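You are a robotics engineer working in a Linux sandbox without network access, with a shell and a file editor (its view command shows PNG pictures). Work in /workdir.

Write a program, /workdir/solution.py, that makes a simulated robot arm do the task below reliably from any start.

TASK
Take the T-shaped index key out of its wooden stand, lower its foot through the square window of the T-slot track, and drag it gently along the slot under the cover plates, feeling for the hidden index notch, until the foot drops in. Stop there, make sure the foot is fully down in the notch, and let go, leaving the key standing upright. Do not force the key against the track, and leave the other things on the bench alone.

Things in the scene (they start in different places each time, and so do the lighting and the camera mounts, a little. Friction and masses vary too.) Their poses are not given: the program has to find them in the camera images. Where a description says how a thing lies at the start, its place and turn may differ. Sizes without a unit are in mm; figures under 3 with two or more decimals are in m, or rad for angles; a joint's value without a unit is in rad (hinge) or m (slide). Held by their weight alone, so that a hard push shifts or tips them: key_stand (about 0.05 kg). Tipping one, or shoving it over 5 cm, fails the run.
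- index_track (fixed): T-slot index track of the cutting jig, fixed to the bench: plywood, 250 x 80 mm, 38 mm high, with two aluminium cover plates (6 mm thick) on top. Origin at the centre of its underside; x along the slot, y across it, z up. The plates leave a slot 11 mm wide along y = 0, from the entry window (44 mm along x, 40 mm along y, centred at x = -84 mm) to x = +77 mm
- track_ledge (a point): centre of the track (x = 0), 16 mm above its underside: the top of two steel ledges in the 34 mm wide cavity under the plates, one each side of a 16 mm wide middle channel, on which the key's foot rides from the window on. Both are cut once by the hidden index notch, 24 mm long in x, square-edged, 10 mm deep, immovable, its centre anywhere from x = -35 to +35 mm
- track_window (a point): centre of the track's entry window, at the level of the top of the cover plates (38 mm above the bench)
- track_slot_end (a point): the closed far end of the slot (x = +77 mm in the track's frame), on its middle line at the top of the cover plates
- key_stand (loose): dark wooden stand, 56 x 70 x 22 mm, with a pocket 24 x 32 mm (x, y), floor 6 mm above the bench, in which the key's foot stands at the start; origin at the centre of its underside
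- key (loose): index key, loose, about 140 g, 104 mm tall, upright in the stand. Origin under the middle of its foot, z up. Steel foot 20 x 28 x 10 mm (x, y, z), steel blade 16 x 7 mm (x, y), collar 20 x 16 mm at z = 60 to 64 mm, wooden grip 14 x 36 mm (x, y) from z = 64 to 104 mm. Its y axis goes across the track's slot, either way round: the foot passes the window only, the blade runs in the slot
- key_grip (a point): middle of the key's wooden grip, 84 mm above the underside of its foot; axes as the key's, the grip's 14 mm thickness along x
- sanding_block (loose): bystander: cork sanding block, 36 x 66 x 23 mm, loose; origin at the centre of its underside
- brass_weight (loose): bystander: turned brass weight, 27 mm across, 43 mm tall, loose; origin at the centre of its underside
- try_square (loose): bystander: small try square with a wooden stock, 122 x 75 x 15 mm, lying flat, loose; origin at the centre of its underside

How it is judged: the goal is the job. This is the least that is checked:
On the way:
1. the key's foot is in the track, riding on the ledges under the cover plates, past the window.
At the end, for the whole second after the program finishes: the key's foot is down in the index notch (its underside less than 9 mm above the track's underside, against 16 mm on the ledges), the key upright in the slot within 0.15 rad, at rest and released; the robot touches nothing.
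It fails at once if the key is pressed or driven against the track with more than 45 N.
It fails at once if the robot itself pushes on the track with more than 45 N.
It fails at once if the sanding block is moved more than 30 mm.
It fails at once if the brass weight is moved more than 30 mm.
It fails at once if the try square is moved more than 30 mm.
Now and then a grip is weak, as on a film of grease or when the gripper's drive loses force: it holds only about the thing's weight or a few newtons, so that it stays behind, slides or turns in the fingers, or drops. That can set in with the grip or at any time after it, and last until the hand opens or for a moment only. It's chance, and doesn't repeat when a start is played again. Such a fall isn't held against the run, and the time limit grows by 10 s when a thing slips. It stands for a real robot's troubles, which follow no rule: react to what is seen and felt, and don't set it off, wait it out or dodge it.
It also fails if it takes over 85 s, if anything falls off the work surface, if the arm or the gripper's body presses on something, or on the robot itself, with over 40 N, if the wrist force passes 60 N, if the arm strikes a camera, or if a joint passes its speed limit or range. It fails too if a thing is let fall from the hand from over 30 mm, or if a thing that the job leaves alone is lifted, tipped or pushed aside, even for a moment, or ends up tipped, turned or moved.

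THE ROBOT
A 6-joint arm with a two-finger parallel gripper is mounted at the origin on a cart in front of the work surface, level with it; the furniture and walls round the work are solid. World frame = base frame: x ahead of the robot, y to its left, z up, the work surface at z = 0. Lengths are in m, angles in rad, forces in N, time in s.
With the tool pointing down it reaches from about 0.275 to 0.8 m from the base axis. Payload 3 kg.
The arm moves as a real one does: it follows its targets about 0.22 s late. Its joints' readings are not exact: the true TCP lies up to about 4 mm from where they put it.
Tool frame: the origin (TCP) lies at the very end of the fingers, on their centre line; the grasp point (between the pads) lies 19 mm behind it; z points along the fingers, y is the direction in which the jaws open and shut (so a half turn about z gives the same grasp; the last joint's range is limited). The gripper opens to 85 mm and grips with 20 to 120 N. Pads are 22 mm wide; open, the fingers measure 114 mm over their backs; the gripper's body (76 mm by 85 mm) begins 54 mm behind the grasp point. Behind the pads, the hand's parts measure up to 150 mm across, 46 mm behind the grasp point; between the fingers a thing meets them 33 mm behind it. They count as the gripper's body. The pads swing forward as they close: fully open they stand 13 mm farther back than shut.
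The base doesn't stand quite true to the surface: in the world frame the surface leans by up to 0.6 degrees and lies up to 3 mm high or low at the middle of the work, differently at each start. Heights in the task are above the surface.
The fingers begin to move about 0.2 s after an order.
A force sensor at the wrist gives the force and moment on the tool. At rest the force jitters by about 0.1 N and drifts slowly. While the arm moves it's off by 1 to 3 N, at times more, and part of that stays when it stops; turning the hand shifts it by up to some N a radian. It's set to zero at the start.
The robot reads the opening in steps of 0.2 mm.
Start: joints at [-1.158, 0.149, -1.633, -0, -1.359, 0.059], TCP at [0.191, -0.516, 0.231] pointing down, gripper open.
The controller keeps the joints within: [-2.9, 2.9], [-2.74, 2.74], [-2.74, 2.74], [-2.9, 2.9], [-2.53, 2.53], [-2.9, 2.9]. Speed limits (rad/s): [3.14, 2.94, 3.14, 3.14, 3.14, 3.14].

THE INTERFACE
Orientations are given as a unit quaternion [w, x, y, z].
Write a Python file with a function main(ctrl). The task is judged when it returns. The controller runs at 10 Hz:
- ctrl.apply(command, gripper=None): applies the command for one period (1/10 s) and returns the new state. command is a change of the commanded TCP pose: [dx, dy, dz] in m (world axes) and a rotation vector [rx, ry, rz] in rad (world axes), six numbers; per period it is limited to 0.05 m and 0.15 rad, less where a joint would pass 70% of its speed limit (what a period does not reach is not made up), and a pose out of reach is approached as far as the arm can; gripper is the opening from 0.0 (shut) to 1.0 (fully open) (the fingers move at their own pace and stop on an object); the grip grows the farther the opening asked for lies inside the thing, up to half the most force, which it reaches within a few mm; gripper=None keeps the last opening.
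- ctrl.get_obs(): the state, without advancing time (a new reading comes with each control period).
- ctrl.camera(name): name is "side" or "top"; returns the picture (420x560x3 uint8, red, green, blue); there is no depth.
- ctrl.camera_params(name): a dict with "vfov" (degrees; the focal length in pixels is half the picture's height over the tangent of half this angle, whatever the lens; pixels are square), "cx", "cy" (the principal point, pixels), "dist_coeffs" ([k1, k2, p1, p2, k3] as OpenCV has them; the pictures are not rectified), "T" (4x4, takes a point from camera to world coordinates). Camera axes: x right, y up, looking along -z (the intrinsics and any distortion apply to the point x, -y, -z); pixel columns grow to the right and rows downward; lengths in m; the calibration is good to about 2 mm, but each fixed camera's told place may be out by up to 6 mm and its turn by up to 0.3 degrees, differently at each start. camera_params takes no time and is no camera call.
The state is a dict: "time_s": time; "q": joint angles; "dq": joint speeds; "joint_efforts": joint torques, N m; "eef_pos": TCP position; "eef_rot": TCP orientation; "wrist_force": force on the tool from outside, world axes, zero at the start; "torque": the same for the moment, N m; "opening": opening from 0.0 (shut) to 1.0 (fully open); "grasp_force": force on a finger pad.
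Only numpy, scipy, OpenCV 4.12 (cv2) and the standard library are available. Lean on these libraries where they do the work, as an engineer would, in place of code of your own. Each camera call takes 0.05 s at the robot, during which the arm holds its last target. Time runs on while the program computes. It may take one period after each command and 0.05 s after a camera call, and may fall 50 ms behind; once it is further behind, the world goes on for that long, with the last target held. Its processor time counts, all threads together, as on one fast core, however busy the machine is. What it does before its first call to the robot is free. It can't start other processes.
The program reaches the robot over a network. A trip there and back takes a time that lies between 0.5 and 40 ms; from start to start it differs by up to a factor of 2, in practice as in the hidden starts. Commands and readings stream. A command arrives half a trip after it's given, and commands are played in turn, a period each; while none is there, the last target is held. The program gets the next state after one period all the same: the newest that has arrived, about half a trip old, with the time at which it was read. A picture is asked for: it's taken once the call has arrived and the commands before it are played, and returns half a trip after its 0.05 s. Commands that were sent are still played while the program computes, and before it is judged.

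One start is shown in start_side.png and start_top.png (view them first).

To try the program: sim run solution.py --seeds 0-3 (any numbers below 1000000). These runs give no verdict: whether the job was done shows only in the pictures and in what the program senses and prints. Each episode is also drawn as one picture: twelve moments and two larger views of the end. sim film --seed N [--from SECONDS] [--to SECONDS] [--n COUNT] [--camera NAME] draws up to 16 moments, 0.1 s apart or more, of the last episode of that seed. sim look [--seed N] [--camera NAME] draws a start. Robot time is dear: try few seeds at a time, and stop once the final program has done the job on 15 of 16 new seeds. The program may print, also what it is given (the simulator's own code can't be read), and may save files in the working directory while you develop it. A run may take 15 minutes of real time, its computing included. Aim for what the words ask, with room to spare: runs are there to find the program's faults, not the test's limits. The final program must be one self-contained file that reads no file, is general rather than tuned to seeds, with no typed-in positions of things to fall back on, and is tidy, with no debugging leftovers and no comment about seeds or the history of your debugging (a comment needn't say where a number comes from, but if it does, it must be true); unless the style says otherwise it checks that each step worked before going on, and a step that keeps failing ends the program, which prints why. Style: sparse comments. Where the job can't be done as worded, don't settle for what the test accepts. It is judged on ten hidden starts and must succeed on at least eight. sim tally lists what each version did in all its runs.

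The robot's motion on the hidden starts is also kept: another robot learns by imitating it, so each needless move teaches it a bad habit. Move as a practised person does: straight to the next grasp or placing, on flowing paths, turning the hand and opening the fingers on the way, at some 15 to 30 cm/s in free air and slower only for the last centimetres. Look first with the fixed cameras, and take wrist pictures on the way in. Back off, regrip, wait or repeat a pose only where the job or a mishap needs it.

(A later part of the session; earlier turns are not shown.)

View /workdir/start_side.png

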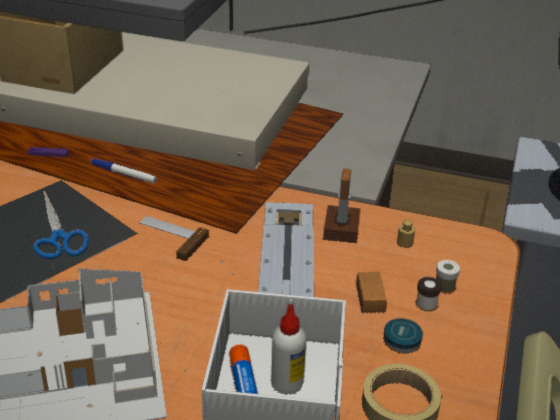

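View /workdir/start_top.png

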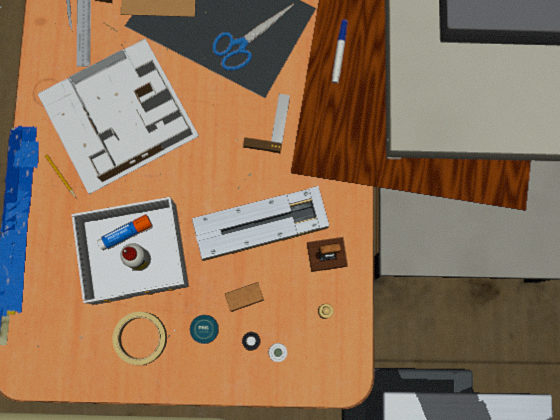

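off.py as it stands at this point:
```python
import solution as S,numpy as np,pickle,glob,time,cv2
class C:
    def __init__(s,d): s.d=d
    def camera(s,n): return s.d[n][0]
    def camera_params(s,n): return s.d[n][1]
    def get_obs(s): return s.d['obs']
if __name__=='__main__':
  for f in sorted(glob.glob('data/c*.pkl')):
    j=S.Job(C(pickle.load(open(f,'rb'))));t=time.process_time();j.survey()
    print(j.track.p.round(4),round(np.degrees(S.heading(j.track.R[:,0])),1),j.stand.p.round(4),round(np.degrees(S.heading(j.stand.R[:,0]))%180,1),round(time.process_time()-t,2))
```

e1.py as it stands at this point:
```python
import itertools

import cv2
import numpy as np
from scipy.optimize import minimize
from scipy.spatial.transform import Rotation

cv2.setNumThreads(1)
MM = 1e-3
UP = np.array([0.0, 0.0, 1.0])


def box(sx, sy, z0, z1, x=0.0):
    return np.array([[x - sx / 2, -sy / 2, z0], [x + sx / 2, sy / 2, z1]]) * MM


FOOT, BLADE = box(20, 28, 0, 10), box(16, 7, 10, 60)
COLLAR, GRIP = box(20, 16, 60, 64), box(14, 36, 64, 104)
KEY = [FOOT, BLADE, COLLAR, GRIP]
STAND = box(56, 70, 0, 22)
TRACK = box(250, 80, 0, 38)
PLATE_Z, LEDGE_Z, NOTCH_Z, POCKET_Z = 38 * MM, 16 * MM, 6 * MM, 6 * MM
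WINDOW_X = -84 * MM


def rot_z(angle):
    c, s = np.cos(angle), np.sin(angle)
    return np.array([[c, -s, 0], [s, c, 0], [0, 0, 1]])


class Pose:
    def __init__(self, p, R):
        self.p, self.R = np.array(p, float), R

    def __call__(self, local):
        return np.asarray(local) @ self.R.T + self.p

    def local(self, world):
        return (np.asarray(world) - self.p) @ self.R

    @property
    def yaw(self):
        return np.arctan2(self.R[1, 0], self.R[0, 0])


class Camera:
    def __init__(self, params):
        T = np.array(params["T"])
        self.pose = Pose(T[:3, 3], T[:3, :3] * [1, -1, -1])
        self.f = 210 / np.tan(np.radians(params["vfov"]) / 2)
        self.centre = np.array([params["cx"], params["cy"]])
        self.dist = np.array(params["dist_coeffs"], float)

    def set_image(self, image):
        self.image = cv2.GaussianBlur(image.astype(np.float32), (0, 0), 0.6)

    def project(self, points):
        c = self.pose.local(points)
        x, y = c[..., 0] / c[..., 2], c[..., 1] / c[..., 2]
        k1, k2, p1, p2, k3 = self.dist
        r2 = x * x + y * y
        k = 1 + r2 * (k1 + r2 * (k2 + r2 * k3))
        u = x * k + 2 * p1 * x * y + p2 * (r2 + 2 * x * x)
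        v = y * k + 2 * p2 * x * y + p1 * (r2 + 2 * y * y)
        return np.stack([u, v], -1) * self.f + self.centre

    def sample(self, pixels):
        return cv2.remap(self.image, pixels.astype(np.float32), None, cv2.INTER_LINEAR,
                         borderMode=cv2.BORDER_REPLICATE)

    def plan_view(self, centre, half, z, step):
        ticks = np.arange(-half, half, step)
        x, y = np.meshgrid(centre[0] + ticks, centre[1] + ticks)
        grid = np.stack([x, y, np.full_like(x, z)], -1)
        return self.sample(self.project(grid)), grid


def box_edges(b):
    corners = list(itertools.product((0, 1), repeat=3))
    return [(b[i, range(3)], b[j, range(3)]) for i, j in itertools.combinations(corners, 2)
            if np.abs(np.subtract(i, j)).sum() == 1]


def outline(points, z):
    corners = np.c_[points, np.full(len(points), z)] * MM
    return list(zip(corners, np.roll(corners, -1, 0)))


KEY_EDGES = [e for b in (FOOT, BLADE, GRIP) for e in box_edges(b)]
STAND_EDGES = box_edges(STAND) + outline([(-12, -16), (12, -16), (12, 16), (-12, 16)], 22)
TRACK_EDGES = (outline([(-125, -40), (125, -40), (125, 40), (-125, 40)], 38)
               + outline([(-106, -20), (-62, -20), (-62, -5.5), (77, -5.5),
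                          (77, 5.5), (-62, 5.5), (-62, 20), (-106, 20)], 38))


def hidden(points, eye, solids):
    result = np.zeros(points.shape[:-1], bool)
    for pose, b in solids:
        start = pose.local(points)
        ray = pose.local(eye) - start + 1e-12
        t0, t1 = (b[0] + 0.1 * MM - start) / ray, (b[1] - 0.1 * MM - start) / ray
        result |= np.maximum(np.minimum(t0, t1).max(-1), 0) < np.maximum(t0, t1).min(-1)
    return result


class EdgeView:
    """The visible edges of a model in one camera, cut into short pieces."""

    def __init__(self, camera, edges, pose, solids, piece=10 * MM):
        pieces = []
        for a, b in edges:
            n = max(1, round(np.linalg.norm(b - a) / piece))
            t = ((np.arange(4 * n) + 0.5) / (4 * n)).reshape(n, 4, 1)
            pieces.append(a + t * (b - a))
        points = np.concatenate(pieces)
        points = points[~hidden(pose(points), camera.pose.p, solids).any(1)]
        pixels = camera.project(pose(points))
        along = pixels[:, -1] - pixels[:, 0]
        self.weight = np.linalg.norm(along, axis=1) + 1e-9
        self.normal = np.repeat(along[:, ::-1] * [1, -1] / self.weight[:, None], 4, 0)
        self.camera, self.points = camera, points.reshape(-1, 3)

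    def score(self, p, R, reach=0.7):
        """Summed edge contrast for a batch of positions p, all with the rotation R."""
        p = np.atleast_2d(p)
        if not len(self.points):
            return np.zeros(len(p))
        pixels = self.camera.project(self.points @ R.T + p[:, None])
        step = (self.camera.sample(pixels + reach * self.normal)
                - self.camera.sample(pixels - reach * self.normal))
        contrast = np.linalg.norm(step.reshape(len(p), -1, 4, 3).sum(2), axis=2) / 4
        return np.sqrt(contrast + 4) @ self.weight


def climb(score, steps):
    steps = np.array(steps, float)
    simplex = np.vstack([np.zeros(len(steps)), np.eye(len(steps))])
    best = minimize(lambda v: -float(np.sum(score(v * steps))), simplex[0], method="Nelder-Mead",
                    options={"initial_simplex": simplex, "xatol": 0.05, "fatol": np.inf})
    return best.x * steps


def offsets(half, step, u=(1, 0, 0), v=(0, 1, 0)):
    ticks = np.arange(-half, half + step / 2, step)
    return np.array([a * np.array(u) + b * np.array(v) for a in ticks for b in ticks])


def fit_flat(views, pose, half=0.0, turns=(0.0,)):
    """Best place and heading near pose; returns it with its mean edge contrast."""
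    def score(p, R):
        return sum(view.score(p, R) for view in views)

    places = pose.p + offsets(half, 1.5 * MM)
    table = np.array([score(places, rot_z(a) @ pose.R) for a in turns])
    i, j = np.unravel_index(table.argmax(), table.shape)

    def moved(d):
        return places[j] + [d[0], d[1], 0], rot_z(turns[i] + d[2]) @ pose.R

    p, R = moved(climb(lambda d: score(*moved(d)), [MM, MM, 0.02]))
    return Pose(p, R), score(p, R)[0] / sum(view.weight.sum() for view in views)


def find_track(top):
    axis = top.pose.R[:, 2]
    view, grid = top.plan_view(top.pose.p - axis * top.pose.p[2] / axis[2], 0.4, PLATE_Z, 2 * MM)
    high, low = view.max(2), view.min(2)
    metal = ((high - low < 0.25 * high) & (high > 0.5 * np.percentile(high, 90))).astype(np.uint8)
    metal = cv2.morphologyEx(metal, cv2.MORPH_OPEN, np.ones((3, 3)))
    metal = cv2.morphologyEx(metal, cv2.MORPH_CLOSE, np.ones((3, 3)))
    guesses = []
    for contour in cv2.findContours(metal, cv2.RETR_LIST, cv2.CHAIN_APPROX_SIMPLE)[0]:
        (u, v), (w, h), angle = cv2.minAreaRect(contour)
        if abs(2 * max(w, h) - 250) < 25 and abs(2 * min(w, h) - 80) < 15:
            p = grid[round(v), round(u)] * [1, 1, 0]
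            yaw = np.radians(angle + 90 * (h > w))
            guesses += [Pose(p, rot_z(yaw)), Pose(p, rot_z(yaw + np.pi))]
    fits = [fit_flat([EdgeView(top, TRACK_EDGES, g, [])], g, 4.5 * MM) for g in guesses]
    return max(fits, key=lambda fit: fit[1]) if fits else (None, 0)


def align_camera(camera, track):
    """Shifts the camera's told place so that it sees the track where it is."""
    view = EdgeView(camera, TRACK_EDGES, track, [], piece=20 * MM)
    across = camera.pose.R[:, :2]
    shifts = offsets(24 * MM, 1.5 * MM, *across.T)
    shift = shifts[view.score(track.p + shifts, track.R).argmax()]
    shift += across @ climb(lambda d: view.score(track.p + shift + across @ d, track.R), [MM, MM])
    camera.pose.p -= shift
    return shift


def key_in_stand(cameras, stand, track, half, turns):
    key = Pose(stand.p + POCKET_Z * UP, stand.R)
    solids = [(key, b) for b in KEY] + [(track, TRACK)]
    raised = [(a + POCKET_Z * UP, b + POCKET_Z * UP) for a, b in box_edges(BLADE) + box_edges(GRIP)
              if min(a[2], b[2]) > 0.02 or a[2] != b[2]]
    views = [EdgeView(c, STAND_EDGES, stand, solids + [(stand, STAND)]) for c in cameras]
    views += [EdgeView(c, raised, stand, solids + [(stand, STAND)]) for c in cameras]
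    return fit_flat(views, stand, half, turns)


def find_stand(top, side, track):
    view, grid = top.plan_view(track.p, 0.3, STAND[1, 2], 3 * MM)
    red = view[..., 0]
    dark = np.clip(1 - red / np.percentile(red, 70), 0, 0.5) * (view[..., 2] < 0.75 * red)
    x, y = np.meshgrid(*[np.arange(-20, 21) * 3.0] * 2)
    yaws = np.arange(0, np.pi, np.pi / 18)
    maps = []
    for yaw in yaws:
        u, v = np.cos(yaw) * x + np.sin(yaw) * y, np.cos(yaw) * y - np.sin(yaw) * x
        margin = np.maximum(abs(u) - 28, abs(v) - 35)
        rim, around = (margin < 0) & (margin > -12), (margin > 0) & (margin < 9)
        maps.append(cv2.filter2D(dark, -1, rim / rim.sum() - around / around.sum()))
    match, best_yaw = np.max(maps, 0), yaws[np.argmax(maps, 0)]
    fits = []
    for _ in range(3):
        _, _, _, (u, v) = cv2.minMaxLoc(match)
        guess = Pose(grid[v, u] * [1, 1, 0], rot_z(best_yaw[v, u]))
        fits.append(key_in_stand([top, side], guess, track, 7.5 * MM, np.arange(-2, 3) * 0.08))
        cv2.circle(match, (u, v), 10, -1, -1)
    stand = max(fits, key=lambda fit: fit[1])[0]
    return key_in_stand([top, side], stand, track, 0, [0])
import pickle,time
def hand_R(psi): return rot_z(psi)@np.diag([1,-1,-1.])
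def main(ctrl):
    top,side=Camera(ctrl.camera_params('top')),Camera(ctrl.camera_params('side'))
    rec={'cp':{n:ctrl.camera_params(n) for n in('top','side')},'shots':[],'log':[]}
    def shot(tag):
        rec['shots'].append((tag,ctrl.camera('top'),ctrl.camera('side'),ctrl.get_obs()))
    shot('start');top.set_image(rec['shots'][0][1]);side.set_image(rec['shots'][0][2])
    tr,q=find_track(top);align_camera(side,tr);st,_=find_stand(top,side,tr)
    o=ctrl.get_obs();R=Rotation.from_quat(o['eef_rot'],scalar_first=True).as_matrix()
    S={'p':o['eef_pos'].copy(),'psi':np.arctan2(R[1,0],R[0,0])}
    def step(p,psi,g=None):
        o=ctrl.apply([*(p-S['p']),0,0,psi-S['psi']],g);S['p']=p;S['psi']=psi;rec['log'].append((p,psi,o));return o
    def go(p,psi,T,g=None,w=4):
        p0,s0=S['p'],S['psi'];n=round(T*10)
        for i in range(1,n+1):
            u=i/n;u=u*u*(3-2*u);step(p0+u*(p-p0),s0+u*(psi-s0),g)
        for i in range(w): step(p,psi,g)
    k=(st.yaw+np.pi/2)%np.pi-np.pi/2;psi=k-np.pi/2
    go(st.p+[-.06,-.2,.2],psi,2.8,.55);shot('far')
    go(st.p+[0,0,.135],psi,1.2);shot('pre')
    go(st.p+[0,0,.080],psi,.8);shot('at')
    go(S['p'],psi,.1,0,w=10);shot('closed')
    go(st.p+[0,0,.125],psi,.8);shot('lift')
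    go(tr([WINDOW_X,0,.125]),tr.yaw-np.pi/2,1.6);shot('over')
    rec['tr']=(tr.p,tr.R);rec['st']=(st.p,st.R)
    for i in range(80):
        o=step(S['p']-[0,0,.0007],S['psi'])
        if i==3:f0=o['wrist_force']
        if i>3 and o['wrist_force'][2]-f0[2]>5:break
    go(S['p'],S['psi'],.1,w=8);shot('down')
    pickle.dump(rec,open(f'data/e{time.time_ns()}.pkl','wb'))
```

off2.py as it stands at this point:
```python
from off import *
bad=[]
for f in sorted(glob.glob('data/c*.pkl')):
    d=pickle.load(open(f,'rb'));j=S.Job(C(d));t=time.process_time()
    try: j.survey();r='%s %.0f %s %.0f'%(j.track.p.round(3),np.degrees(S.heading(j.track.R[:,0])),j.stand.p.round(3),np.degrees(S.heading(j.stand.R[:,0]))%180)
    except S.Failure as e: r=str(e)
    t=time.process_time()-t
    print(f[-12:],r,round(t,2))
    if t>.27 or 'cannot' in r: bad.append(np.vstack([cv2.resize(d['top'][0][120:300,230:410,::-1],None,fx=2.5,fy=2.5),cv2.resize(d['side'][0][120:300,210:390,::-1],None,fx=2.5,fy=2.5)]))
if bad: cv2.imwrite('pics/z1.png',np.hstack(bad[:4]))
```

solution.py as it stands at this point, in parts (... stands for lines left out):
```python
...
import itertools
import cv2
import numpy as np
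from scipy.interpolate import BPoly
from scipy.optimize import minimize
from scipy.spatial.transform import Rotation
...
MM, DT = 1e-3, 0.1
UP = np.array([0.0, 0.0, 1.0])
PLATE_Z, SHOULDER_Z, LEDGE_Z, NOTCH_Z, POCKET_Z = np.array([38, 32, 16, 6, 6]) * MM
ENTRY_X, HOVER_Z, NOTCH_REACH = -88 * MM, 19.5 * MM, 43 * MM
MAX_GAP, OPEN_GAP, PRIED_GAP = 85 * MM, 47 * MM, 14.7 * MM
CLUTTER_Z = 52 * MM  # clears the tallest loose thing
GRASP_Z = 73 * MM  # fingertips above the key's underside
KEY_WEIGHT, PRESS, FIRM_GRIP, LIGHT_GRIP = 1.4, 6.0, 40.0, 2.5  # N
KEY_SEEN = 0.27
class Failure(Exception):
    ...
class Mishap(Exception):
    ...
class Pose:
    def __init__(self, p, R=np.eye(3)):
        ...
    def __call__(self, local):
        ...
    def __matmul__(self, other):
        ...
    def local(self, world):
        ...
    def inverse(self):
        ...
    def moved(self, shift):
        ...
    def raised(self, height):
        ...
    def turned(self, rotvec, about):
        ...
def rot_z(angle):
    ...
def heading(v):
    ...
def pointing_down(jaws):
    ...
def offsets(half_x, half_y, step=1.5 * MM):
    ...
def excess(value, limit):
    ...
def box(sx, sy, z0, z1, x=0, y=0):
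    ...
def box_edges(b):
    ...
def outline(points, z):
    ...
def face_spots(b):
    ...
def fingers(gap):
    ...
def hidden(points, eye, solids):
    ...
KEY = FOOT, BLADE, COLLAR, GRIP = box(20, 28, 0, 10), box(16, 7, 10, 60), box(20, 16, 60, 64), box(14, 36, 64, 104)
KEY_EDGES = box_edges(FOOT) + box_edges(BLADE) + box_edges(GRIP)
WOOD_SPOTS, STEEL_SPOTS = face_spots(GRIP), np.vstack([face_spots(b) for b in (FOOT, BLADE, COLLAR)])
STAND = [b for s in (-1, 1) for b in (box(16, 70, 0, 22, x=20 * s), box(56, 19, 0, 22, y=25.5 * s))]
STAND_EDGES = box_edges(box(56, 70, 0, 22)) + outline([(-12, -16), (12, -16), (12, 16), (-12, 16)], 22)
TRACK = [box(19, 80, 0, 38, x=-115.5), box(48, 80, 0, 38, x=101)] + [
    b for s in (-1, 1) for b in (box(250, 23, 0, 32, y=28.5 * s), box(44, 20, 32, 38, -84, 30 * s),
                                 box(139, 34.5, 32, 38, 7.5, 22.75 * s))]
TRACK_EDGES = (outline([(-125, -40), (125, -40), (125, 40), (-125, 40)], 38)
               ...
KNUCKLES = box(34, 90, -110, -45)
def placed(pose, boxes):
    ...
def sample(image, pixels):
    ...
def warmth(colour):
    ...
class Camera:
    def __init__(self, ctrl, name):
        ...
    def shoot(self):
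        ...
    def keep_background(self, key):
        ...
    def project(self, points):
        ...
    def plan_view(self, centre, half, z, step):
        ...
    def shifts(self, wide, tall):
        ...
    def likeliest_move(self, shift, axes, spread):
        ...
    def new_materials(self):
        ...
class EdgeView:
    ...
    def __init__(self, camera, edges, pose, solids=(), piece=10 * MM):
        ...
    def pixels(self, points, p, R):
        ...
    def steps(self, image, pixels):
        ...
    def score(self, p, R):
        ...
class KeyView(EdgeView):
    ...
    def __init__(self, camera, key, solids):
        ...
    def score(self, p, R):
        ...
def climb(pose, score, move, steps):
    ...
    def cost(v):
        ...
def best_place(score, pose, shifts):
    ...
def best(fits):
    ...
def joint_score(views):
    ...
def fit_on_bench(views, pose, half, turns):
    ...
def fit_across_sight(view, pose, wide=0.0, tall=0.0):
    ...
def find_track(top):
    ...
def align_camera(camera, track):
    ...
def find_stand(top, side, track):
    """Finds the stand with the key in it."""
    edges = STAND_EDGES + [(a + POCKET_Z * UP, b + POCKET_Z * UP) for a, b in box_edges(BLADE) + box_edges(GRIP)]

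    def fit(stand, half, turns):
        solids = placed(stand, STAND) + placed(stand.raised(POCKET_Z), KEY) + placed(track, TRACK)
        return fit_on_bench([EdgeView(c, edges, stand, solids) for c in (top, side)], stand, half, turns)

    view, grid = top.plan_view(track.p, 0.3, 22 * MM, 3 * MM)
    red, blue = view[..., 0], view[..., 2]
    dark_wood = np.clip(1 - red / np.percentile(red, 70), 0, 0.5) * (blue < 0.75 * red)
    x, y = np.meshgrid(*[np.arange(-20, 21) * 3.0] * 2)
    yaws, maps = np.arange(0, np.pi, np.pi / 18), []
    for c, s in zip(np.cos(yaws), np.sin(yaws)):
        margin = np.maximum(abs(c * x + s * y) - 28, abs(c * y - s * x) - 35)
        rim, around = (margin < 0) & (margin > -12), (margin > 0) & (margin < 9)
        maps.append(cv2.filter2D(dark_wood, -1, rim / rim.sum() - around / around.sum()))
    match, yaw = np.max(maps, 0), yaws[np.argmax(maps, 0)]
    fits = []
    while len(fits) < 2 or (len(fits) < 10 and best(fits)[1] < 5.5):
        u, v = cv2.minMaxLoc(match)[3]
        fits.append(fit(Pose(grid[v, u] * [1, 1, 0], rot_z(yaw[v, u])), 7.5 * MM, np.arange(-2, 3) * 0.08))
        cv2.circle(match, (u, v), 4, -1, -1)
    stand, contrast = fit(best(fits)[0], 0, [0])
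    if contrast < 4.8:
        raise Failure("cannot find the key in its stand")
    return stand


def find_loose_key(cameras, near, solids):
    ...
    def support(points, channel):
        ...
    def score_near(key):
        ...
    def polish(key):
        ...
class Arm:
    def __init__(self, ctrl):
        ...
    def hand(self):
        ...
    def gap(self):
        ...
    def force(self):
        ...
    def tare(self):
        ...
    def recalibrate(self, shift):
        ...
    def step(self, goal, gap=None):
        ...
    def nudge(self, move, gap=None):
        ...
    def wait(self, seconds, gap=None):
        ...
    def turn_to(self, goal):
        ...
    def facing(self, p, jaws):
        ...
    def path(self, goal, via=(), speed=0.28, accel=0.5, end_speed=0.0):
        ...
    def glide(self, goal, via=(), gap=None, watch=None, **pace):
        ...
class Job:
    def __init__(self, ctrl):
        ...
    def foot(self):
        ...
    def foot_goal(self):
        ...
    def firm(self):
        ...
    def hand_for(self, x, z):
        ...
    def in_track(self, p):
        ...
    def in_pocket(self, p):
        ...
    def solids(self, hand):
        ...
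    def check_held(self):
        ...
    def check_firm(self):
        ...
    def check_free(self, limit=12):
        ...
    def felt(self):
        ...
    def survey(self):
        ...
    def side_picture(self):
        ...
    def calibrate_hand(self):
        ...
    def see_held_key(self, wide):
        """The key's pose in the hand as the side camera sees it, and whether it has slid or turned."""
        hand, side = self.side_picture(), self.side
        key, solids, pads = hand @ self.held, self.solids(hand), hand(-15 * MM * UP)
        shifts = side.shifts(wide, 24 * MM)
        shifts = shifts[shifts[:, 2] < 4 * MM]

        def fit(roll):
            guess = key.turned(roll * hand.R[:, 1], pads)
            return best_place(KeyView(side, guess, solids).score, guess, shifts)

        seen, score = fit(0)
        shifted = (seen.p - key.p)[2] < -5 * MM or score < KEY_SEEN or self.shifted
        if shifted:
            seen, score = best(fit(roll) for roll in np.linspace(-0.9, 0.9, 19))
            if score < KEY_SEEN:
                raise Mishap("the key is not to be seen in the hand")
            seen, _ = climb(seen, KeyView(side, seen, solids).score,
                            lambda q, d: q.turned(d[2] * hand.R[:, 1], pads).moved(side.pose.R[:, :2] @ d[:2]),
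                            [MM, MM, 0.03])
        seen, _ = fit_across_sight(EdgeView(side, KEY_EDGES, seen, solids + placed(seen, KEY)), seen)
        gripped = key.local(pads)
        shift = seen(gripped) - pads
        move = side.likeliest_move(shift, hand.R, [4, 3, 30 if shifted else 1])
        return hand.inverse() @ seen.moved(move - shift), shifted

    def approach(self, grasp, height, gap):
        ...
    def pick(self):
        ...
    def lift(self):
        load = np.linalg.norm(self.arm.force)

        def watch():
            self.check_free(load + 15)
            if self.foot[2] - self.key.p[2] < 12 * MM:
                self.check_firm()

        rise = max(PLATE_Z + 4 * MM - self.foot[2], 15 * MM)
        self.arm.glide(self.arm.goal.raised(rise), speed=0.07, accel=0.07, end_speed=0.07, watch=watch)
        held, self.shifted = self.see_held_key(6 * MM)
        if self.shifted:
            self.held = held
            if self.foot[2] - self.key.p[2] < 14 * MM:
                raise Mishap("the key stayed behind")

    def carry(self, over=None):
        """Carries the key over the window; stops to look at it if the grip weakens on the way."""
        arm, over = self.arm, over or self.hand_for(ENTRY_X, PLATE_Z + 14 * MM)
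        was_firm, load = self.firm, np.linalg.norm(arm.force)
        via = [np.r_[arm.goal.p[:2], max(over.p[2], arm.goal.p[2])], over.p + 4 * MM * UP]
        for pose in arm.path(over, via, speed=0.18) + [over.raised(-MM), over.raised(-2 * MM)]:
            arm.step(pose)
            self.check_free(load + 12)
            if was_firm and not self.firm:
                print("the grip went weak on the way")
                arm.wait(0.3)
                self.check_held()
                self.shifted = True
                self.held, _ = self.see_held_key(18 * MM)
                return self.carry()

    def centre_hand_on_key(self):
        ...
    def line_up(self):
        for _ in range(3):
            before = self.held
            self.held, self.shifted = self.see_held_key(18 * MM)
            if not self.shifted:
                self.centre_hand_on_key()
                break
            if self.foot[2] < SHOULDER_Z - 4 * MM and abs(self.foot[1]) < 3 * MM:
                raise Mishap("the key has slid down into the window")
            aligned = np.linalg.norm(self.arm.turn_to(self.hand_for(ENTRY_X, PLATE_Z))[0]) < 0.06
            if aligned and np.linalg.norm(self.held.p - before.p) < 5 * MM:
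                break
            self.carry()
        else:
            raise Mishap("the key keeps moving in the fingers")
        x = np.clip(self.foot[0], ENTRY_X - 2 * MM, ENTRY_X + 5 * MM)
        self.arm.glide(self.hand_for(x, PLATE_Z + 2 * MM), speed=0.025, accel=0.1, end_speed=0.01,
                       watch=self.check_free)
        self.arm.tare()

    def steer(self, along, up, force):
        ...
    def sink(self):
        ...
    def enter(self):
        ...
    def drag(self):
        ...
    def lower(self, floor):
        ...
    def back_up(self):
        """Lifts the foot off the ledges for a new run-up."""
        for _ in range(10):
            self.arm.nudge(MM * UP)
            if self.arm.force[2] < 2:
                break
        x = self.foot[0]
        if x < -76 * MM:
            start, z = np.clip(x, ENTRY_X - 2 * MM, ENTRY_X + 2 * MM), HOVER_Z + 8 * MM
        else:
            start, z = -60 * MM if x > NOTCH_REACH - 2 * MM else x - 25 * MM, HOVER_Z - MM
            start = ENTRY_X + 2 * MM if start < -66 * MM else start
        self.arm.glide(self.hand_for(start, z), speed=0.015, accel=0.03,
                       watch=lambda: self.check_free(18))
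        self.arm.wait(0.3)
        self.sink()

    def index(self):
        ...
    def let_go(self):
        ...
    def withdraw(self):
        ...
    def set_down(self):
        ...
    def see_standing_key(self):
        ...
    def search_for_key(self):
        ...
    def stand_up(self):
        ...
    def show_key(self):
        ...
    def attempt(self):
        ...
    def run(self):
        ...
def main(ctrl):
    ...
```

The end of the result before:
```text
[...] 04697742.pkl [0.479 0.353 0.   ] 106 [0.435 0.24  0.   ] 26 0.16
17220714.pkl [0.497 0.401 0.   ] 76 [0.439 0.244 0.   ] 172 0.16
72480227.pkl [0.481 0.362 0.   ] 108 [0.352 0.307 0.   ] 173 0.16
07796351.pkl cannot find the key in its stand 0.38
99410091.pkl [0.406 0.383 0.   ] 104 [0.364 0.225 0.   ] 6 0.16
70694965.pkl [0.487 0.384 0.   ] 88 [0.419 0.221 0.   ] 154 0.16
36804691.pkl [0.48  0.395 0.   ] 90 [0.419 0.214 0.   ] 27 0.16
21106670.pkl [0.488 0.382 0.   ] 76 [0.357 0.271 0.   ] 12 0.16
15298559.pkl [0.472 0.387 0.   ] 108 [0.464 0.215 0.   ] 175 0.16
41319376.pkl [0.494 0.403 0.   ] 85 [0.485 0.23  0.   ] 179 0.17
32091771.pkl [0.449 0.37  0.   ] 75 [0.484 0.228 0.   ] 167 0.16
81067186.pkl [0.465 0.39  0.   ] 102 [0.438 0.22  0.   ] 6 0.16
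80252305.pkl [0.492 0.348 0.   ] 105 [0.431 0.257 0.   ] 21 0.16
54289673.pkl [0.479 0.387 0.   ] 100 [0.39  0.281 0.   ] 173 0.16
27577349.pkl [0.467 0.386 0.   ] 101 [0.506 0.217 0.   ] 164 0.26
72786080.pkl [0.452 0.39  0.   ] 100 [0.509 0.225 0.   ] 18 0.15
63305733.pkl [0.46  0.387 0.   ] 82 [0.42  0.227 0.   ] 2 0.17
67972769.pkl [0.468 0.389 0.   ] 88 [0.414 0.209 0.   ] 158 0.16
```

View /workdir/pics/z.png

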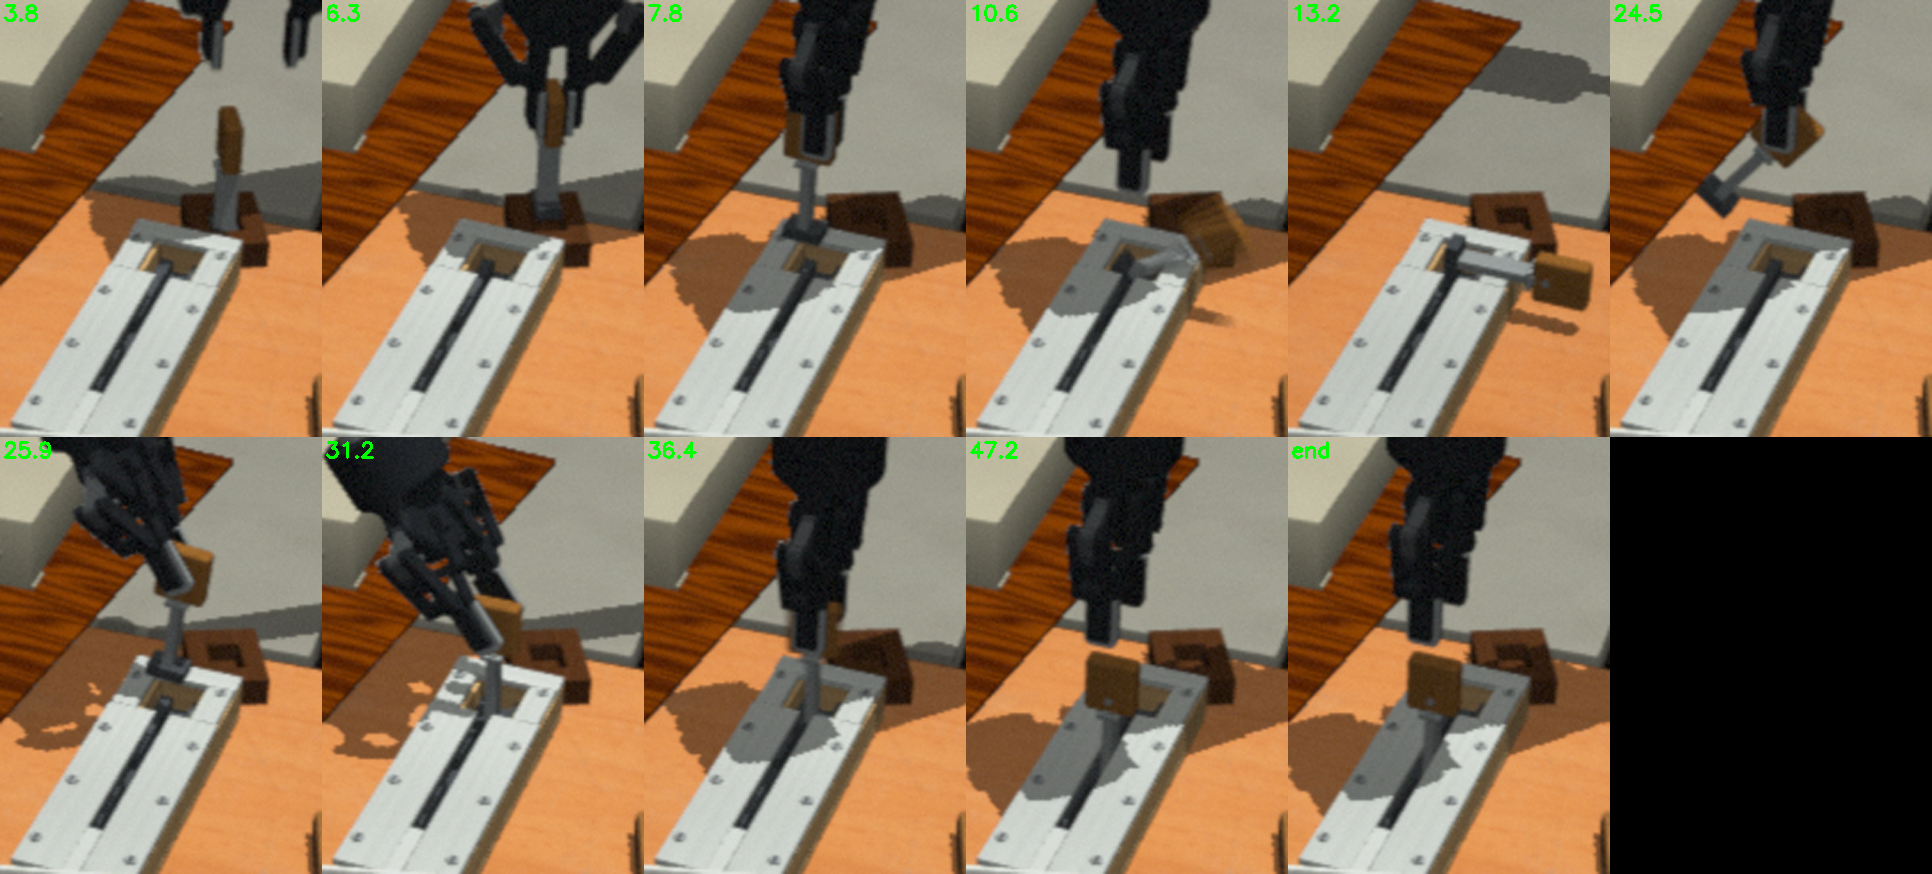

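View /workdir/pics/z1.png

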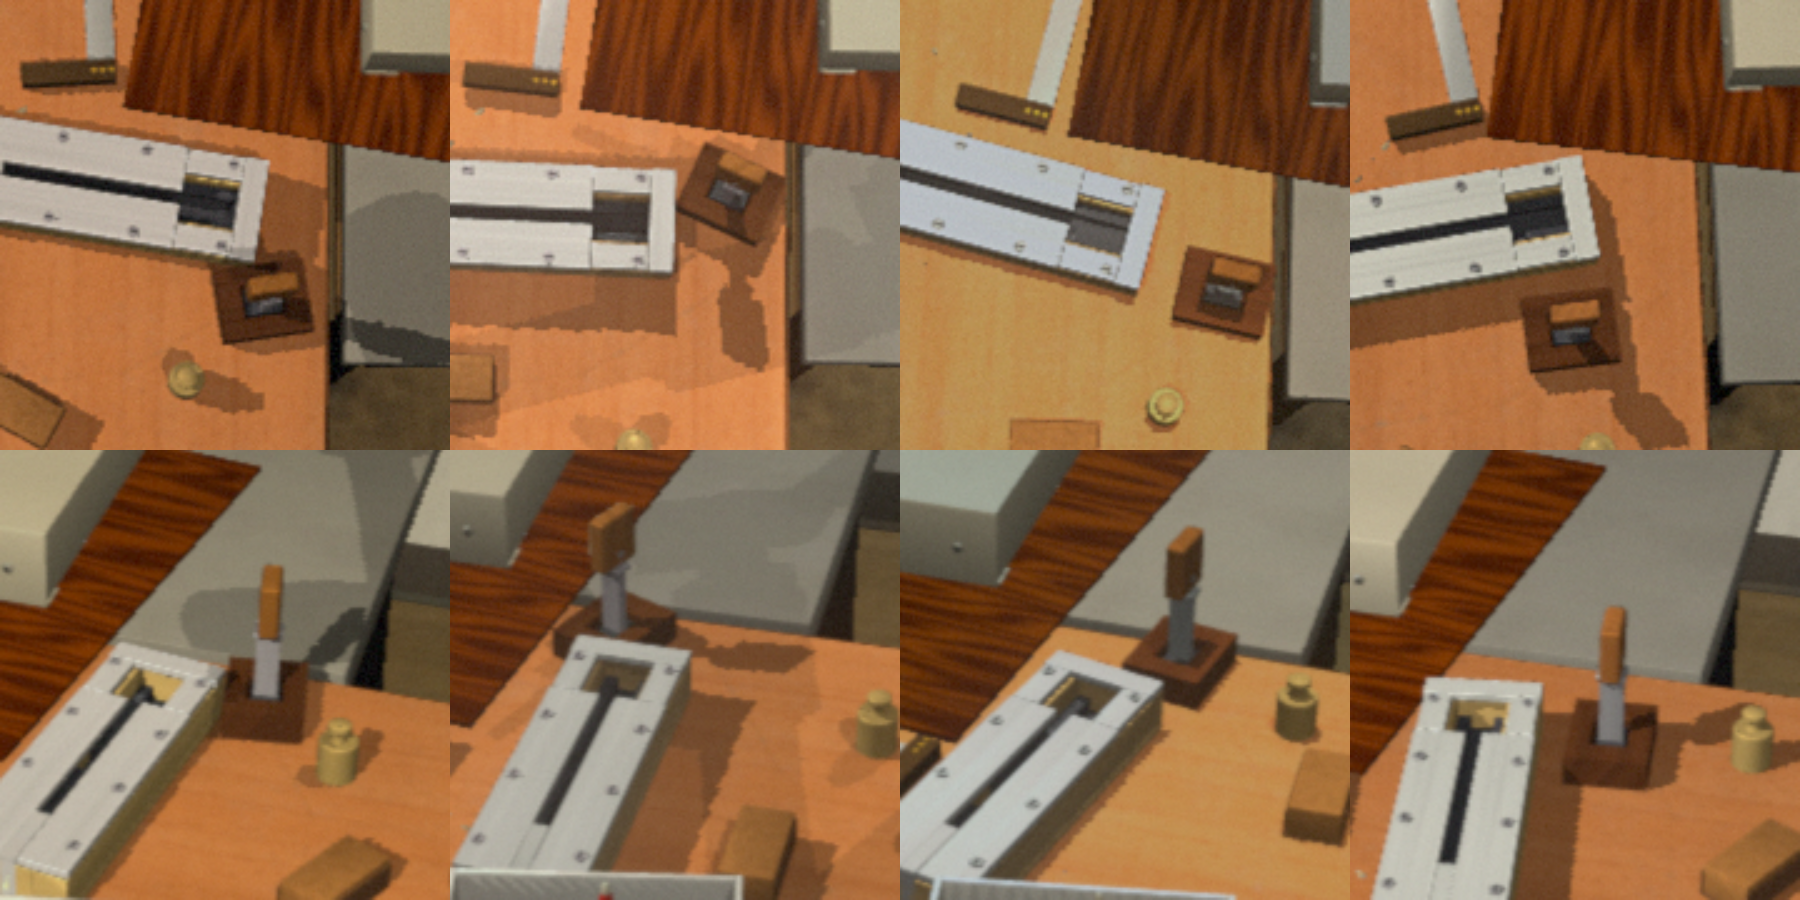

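```bash
cd /workdir; cat > s6.py <<'E'
import solution as S
from solution import *
import pickle,glob,sys
np.set_printoptions(precision=2,suppress=True,linewidth=170)
class C:
    def __init__(s,r): s.r=r
    def camera(s,n): return s.im[n]
    def camera_params(s,n): return s.r['cp'][n]
    def get_obs(s): return s.r['log'][0][2]
def load(f):
    r=pickle.load(open(f,'rb'));c=C(r);c.im={'top':r['shots'][0][1],'side':r['shots'][1][1]};j=Job(c);j.survey();return r,c,j
if __name__=='__main__':
  done=set()
  for f in sorted(glob.glob('data/r*.pkl'))[::-1]:
    r,c,j=load(f);k=tuple(j.track.p.round(3));sh=[s for s in r['shots'] if s[0]=='side']
    if k in done or len(sh)<4 or any(('HOOK' in l or 'weak' in l or 'ran into' in l) and float(l.split()[0])<8.6 for l in r['out']): continue
    done.add(k);out=[]
    for n,im,o,i in sh[2:4]:
        c.im['side']=im;j.side.shoot();j.arm.obs=o;j.arm.offset=r['offset'];H=j.arm.hand
        key=Pose(j.track(r['log'][i][3])+o['eef_pos']-r['log'][i][2]['eef_pos'],H.R@pointing_down(0).T)
        v=KeyView(j.side,key,j.solids(H));O=offsets(.012,.024);Sh=O@j.side.pose.R.T;sc=v.score(key.p+Sh,key.R);near=abs(O[:,1])<.005
        b=Sh[near][sc[near].argmax()];w=[warmth(sample(j.side.image,v.pixels(p,key.p+b,key.R))).mean() for p in v.patches]
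        out.append('%.2f dn %.2f steel %.2f wood %.2f n=%d'%(sc[near].max(),sc[O[:,1]>.0065].max()/sc[near].max(),*w,len(v.weight)))
    print(f,' | '.join(out))
E
OMP_NUM_THREADS=1 python3 s6.py
```

```text
data/r219987006.pkl 0.51 dn 0.61 steel 0.02 wood 0.64 n=55 | 0.24 dn 0.68 steel 0.07 wood 0.13 n=57
data/r219967621.pkl 0.62 dn 0.55 steel 0.07 wood 0.76 n=60 | 0.56 dn 0.62 steel 0.02 wood 0.56 n=58
data/r219955269.pkl 0.50 dn 0.67 steel 0.04 wood 0.65 n=54 | 0.55 dn 0.68 steel 0.03 wood 0.78 n=58
data/r219950154.pkl 0.49 dn 0.60 steel 0.09 wood 0.60 n=52 | 0.69 dn 0.59 steel 0.02 wood 0.86 n=60
data/r219948354.pkl 0.46 dn 0.52 steel 0.03 wood 0.69 n=59 | 0.47 dn 0.59 steel 0.07 wood 0.65 n=57
data/r219934874.pkl 0.58 dn 0.57 steel 0.06 wood 0.70 n=55 | 0.57 dn 0.72 steel 0.21 wood 0.85 n=53
data/r219931558.pkl 0.52 dn 0.55 steel 0.01 wood 0.67 n=55 | 0.66 dn 0.61 steel 0.24 wood 0.94 n=56
data/r219929795.pkl 0.62 dn 0.58 steel 0.05 wood 0.78 n=59 | 0.58 dn 0.72 steel 0.05 wood 0.73 n=60
data/r219929333.pkl 0.53 dn 0.56 steel 0.02 wood 0.70 n=59 | 0.65 dn 0.78 steel 0.04 wood 0.88 n=55
data/r219790925.pkl 0.52 dn 0.44 steel 0.04 wood 0.60 n=57 | 0.68 dn 0.64 steel 0.02 wood 0.73 n=58
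data/r219790764.pkl 0.50 dn 0.53 steel 0.06 wood 0.58 n=49 | 0.53 dn 0.64 steel 0.14 wood 0.67 n=48
data/r219569687.pkl 0.58 dn 0.51 steel 0.04 wood 0.74 n=57 | 0.57 dn 0.71 steel 0.23 wood 0.77 n=58
data/r219537066.pkl 0.59 dn 0.46 steel 0.01 wood 0.71 n=56 | 0.58 dn 0.57 steel 0.02 wood 0.65 n=57
data/r218626535.pkl 0.41 dn 0.48 steel 0.03 wood 0.62 n=57 | 0.56 dn 0.70 steel 0.06 wood 0.74 n=57
data/r218625358.pkl 0.48 dn 0.58 steel 0.03 wood 0.66 n=57 | 0.50 dn 0.60 steel 0.03 wood 0.67 n=59
data/r218620521.pkl 0.39 dn 0.58 steel 0.12 wood 0.57 n=67 | 0.37 dn 0.67 steel 0.06 wood 0.56 n=57
data/r218433184.pkl 0.56 dn 0.52 steel 0.06 wood 0.72 n=55 | 0.65 dn 0.56 steel 0.12 wood 0.87 n=56
data/r218429946.pkl 0.51 dn 0.49 steel 0.08 wood 0.61 n=56 | 0.52 dn 0.63 steel 0.13 wood 0.71 n=58
data/r218418593.pkl 0.58 dn 0.58 steel 0.01 wood 0.60 n=56 | 0.54 dn 0.70 steel 0.01 wood 0.67 n=57
data/r218417380.pkl 0.50 dn 0.60 steel 0.02 wood 0.75 n=57 | 0.52 dn 0.67 steel 0.07 wood 0.82 n=57
data/r218415192.pkl 0.50 dn 0.58 steel 0.03 wood 0.63 n=57 | 0.52 dn 0.59 steel 0.15 wood 0.68 n=56
data/r218117284.pkl 0.55 dn 0.51 steel 0.03 wood 0.73 n=59 | 0.58 dn 0.78 steel 0.21 wood 0.91 n=54
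data/r218115234.pkl 0.56 dn 0.49 steel 0.01 wood 0.69 n=55 | 0.51 dn 0.66 steel 0.15 wood 0.66 n=57
```

```bash
cd /workdir; cat > s7.py <<'E'
from s6 import *
ims=[]
for a in '219987006','218620521','219967621':
    r,c,j=load(f'data/r{a}.pkl');n,im,o,i=[s for s in r['shots'] if s[0]=='side'][3]
    c.im['side']=im;j.side.shoot();j.arm.obs=o;j.arm.offset=r['offset'];H=j.arm.hand
    key=Pose(j.track(r['log'][i][3])+o['eef_pos']-r['log'][i][2]['eef_pos'],H.R@pointing_down(0).T)
    v=KeyView(j.side,key,j.solids(H));u0=np.round(j.side.project(key([0,0,.06]))).astype(int)-[30,45];s=9
    z=cv2.resize(np.ascontiguousarray(im[u0[1]:u0[1]+85,u0[0]:u0[0]+60,::-1]),None,fx=s,fy=s,interpolation=cv2.INTER_CUBIC)
    F=EdgeView(j.side,[e for b in fingers(.0132) for e in box_edges(b)],H,placed(H,fingers(.0132)))
    for P,col in (key(v.points),(0,255,0)),(key(v.patches[1]),(0,0,255)),(H(F.points),(255,255,0)):
        for p in (j.side.project(P)-u0+.5)*s: cv2.circle(z,tuple(p.astype(int)),2,col,-1)
    ims.append(z)
cv2.imwrite('pics/z.png',np.hstack(ims))
E
python3 s7.py
```

View /workdir/pics/z.png

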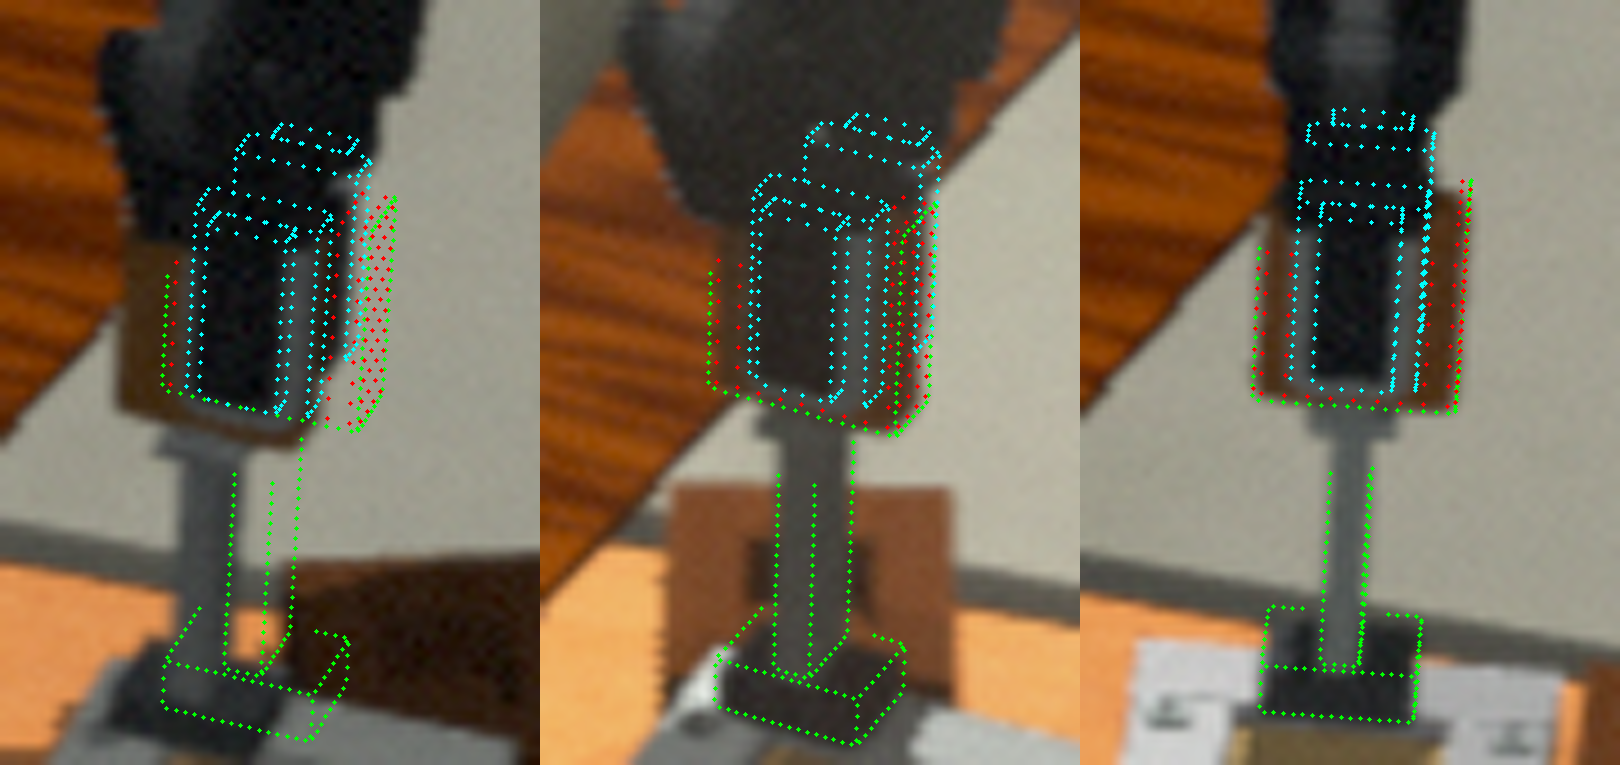

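```bash
cd /workdir; python3 - <<'E'
s=open('solution.py').read()
def rep(a,b):
    global s
    assert s.count(a)==1,a
    s=s.replace(a,b)
rep('''        shifts = side.shifts(wide, 24 * MM)
        shifts = shifts[shifts[:, 2] < 4 * MM]

        def fit(roll):
            guess = key.turned(roll * hand.R[:, 1], pads)
            return best_place(KeyView(side, guess, solids).score, guess, shifts)

        seen, score = fit(0)
        shifted = (seen.p - key.p)[2] < -5 * MM or score < KEY_SEEN or self.shifted
        if shifted:
            seen, score = best(fit(roll) for roll in np.linspace(-0.8, 0.8, 17))
            if score < KEY_SEEN:
'''.replace("-0.8, 0.8, 17","-0.9, 0.9, 19"),'''        shifts = side.shifts(3 * MM, 24 * MM)
        shifts = shifts[shifts[:, 2] < 4 * MM]

        def fit(rolls):
            guesses = [key.turned(roll * hand.R[:, 1], pads).moved(aside * side.pose.R[:, 0])
                       for roll in rolls for aside in np.arange(-wide, wide + MM, 7.5 * MM)]
            return best(best_place(KeyView(side, g, solids).score, g, shifts) for g in guesses)

        seen, score = fit([0])
        shifted = (seen.p - key.p)[2] < -5 * MM or score < KEY_SEEN or self.shifted
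        if shifted:
            seen, score = fit(np.linspace(-0.9, 0.9, 19))
            if score < 0.7 * KEY_SEEN:
''')
s=s.replace("see_held_key(18 * MM)","see_held_key(15 * MM)").replace("see_held_key(6 * MM)","see_held_key(7.5 * MM)")
rep('''            if self.arm.force[2] < 2:
                break
''','''            if self.arm.force[2] < 2:
                break
        self.arm.nudge(min(HOVER_Z - MM - self.foot_goal[2], 0) * UP)
''')
i=s.index("    red, blue = view[..., 0]");j=s.index("    stand, contrast = fit(best(fits)")
s=s[:i]+'''    red = view[..., 0]
    dark = np.clip(np.log(np.percentile(red, 70) / (red + 1)), 0, 1.3)
    x, y = np.meshgrid(*[np.arange(-20, 21) * 3.0] * 2)
    yaws, maps = np.arange(0, np.pi, np.pi / 18), []
    for c, s in zip(np.cos(yaws), np.sin(yaws)):
        margin = np.maximum(abs(c * x + s * y) - 28, abs(c * y - s * x) - 35)
        rim, around = (margin < 0) & (margin > -9), (margin > 0) & (margin < 6)
        maps.append(cv2.filter2D(dark * warmth(view), -1, rim / rim.sum())
                    - cv2.filter2D(dark, -1, around / around.sum()))
    blade, grip = (np.mean([warmth(sample(side.image, side.project(grid + (z - 22) * MM * UP))) for z in heights], 0)
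                   for heights in ((45, 50, 55), (85, 92, 99, 106)))
    match, yaw = np.max(maps, 0) * (1 - blade) * grip, yaws[np.argmax(maps, 0)]
    fits = []
    while len(fits) < 2 or (len(fits) < 10 and best(fits)[1] < 5.5):
        u, v = cv2.minMaxLoc(match)[3]
        fits.append(fit(Pose(grid[v, u] * [1, 1, 0], rot_z(yaw[v, u])), 7.5 * MM, np.arange(-2, 3) * 0.08))
        DBG.append((round(float(match[v,u]),2),round(float(fits[-1][1]),1),round(float(np.linalg.norm(fits[-1][0].p[:2]-grid[v,u,:2])*1e3))))
        cv2.circle(match, (u, v), 4, -1, -1)
'''+s[j:]
open('solution.py','w').write(s)
E
cat > off2.py <<'E'
from off import *
import s6
S.DBG=[];seen=set()
for f in sorted(glob.glob('data/c*.pkl'))+sorted(glob.glob('data/r*.pkl')):
    d=pickle.load(open(f,'rb'))
    if 'cp' in d: c=s6.C(d);c.im={'top':d['shots'][0][1],'side':d['shots'][1][1]}
    else: c=C(d)
    j=S.Job(c);k=tuple(j.top.pose.p.round(5))
    if k in seen: continue
    seen.add(k);S.DBG.clear();t=time.process_time()
    try: j.survey();r='%s %.0f'%(j.stand.p.round(3),np.degrees(S.heading(j.stand.R[:,0]))%180)
    except S.Failure as e: r=str(e)
    print(f[-12:],r,round(time.process_time()-t,2),S.DBG[:5])
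E
OMP_NUM_THREADS=1 python3 off2.py
```

```text
44247984.pkl [0.49 0.23 0.  ] 170 0.24 [(0.6, 6.4, 5), (0.33, 6.5, 7)]
49218078.pkl [0.43 0.24 0.  ] 27 0.22 [(0.67, 6.8, 2), (0.34, 6.8, 14)]
14117868.pkl [0.48 0.25 0.  ] 169 0.23 [(0.57, 7.1, 3), (0.36, 7.1, 13)]
03682235.pkl [0.44 0.22 0.  ] 16 0.23 [(0.55, 7.5, 3), (0.28, 4.7, 3)]
91948345.pkl [0.41 0.26 0.  ] 23 0.22 [(0.34, 6.8, 3), (0.23, 4.4, 4)]
99206725.pkl [0.4  0.25 0.  ] 164 0.23 [(0.53, 7.1, 2), (0.26, 7.1, 12)]
73327680.pkl [0.49 0.23 0.  ] 21 0.22 [(0.33, 6.4, 3), (0.16, 6.4, 17)]
12951068.pkl [0.5  0.22 0.  ] 17 0.25 [(0.4, 6.4, 3), (0.24, 5.5, 4)]
66594670.pkl [0.49 0.22 0.  ] 172 0.23 [(0.46, 6.7, 4), (0.29, 6.5, 15)]
04381128.pkl [0.49 0.22 0.  ] 25 0.23 [(0.41, 5.9, 3), (0.23, 4.4, 7)]
96339675.pkl [0.47 0.23 0.  ] 165 0.22 [(0.43, 7.0, 4), (0.22, 7.1, 8)]
58371147.pkl [0.41 0.23 0.  ] 10 0.24 [(0.43, 6.1, 3), (0.27, 4.4, 18)]
00040529.pkl [0.49 0.22 0.  ] 157 0.25 [(0.29, 5.7, 6), (0.22, 4.5, 8)]
95556370.pkl [0.41 0.22 0.  ] 27 0.23 [(0.45, 6.7, 9), (0.25, 4.7, 6)]
24188616.pkl [0.41 0.24 0.  ] 166 0.23 [(0.46, 6.1, 3), (0.29, 6.2, 15)]
16035912.pkl [0.38 0.26 0.  ] 3 0.23 [(0.59, 6.9, 3), (0.33, 5.7, 5)]
97492167.pkl [0.51 0.26 0.  ] 161 0.22 [(0.35, 6.3, 4), (0.2, 6.1, 15)]
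18239868.pkl [0.41 0.25 0.  ] 180 0.23 [(0.53, 7.1, 1), (0.28, 7.1, 12)]
55151110.pkl [0.43 0.23 0.  ] 158 0.23 [(0.43, 6.0, 1), (0.2, 6.0, 11)]
79811251.pkl [0.45 0.22 0.  ] 171 0.23 [(0.35, 6.6, 4), (0.26, 4.8, 3)]
78488048.pkl [0.44 0.21 0.  ] 171 0.29 [(0.28, 4.8, 5), (0.2, 4.8, 12), (0.15, 4.4, 9), (0.14, 6.2, 16)]
91795265.pkl [0.4  0.25 0.  ] 174 0.24 [(0.4, 7.1, 2), (0.2, 7.1, 12)]
20194716.pkl [0.42 0.24 0.  ] 157 0.23 [(0.56, 6.8, 1), (0.24, 6.8, 11)]
41321079.pkl [0.43 0.24 0.  ] 172 0.24 [(0.56, 6.2, 3), (0.3, 4.3, 5)]
53097441.pkl [0.49 0.21 0.  ] 12 0.25 [(0.41, 6.4, 4), (0.25, 6.3, 15)]
04697742.pkl [0.43 0.24 0.  ] 26 0.24 [(0.36, 6.5, 3), (0.25, 5.0, 4)]
17220714.pkl [0.44 0.24 0.  ] 172 0.24 [(0.44, 6.9, 2), (0.26, 5.0, 5)]
72480227.pkl [0.35 0.31 0.  ] 173 0.25 [(0.61, 6.2, 1), (0.3, 6.3, 12)]
07796351.pkl [0.42 0.28 0.  ] 7 0.25 [(0.31, 6.1, 2), (0.18, 6.1, 11)]
99410091.pkl [0.36 0.23 0.  ] 6 0.24 [(0.55, 6.6, 2), (0.31, 6.6, 14)]
70694965.pkl [0.42 0.22 0.  ] 154 0.24 [(0.46, 6.9, 1), (0.25, 6.9, 13)]
36804691.pkl [0.42 0.21 0.  ] 27 0.25 [(0.46, 6.8, 5), (0.27, 6.8, 18)]
21106670.pkl [0.36 0.27 0.  ] 12 0.24 [(0.56, 6.8, 1), (0.27, 6.8, 12)]
15298559.pkl [0.46 0.21 0.  ] 175 0.23 [(0.39, 6.7, 4), (0.29, 6.8, 14)]
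41319376.pkl [0.48 0.23 0.  ] 179 0.27 [(0.48, 7.2, 3), (0.25, 5.0, 8)]
32091771.pkl [0.48 0.23 0.  ] 166 0.24 [(0.46, 6.4, 3), (0.25, 6.4, 10)]
81067186.pkl [0.44 0.22 0.  ] 6 0.24 [(0.57, 6.8, 2), (0.27, 6.7, 14)]
80252305.pkl [0.43 0.26 0.  ] 21 0.23 [(0.44, 7.0, 3), (0.22, 7.0, 14)]
54289673.pkl [0.39 0.28 0.  ] 173 0.24 [(0.62, 6.6, 5), (0.32, 4.8, 4)]
27577349.pkl [0.51 0.22 0.  ] 164 0.24 [(0.48, 6.1, 4), (0.26, 6.0, 15)]
72786080.pkl [0.51 0.23 0.  ] 18 0.24 [(0.5, 6.6, 3), (0.26, 6.4, 15)]
63305733.pkl [0.42 0.23 0.  ] 2 0.25 [(0.59, 6.6, 1), (0.28, 6.7, 14)]
67972769.pkl [0.41 0.21 0.  ] 158 0.23 [(0.37, 7.1, 3), (0.18, 5.1, 5)]
19544574.pkl [0.38 0.25 0.  ] 13 0.25 [(0.6, 7.4, 1), (0.32, 7.4, 13)]
19569687.pkl [0.42 0.22 0.  ] 18 0.25 [(0.59, 6.9, 1), (0.36, 5.3, 8)]
19577680.pkl [0.42 0.22 0.  ] 168 0.25 [(0.4, 6.7, 3), (0.2, 6.7, 14)]
19634834.pkl [0.42 0.23 0.  ] 178 0.24 [(0.39, 6.9, 3), (0.21, 6.9, 13)]
19818432.pkl [0.36 0.27 0.  ] 11 0.25 [(0.41, 7.2, 2), (0.24, 7.2, 12)]
19849643.pkl [0.47 0.23 0.  ] 177 0.23 [(0.39, 6.1, 5), (0.31, 4.3, 9)]
19859512.pkl [0.39 0.25 0.  ] 1 0.23 [(0.72, 7.2, 1), (0.36, 7.2, 12)]
19929333.pkl [0.48 0.22 0.  ] 179 0.22 [(0.58, 6.5, 1), (0.24, 4.4, 11)]
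19929795.pkl [0.49 0.22 0.  ] 6 0.22 [(0.37, 6.7, 7), (0.2, 4.4, 8)]
19934874.pkl [0.39 0.26 0.  ] 18 0.23 [(0.59, 7.0, 1), (0.32, 7.0, 13)]
19948354.pkl [0.47 0.22 0.  ] 10 0.22 [(0.46, 6.8, 1), (0.27, 6.8, 13)]
19950154.pkl [0.39 0.27 0.  ] 176 0.23 [(0.49, 6.9, 2), (0.28, 6.9, 14)]
19967621.pkl [0.38 0.23 0.  ] 9 0.24 [(0.47, 7.1, 1), (0.27, 7.1, 13)]
19987006.pkl [0.42 0.22 0.  ] 23 0.22 [(0.52, 6.9, 3), (0.3, 6.9, 15)]
```

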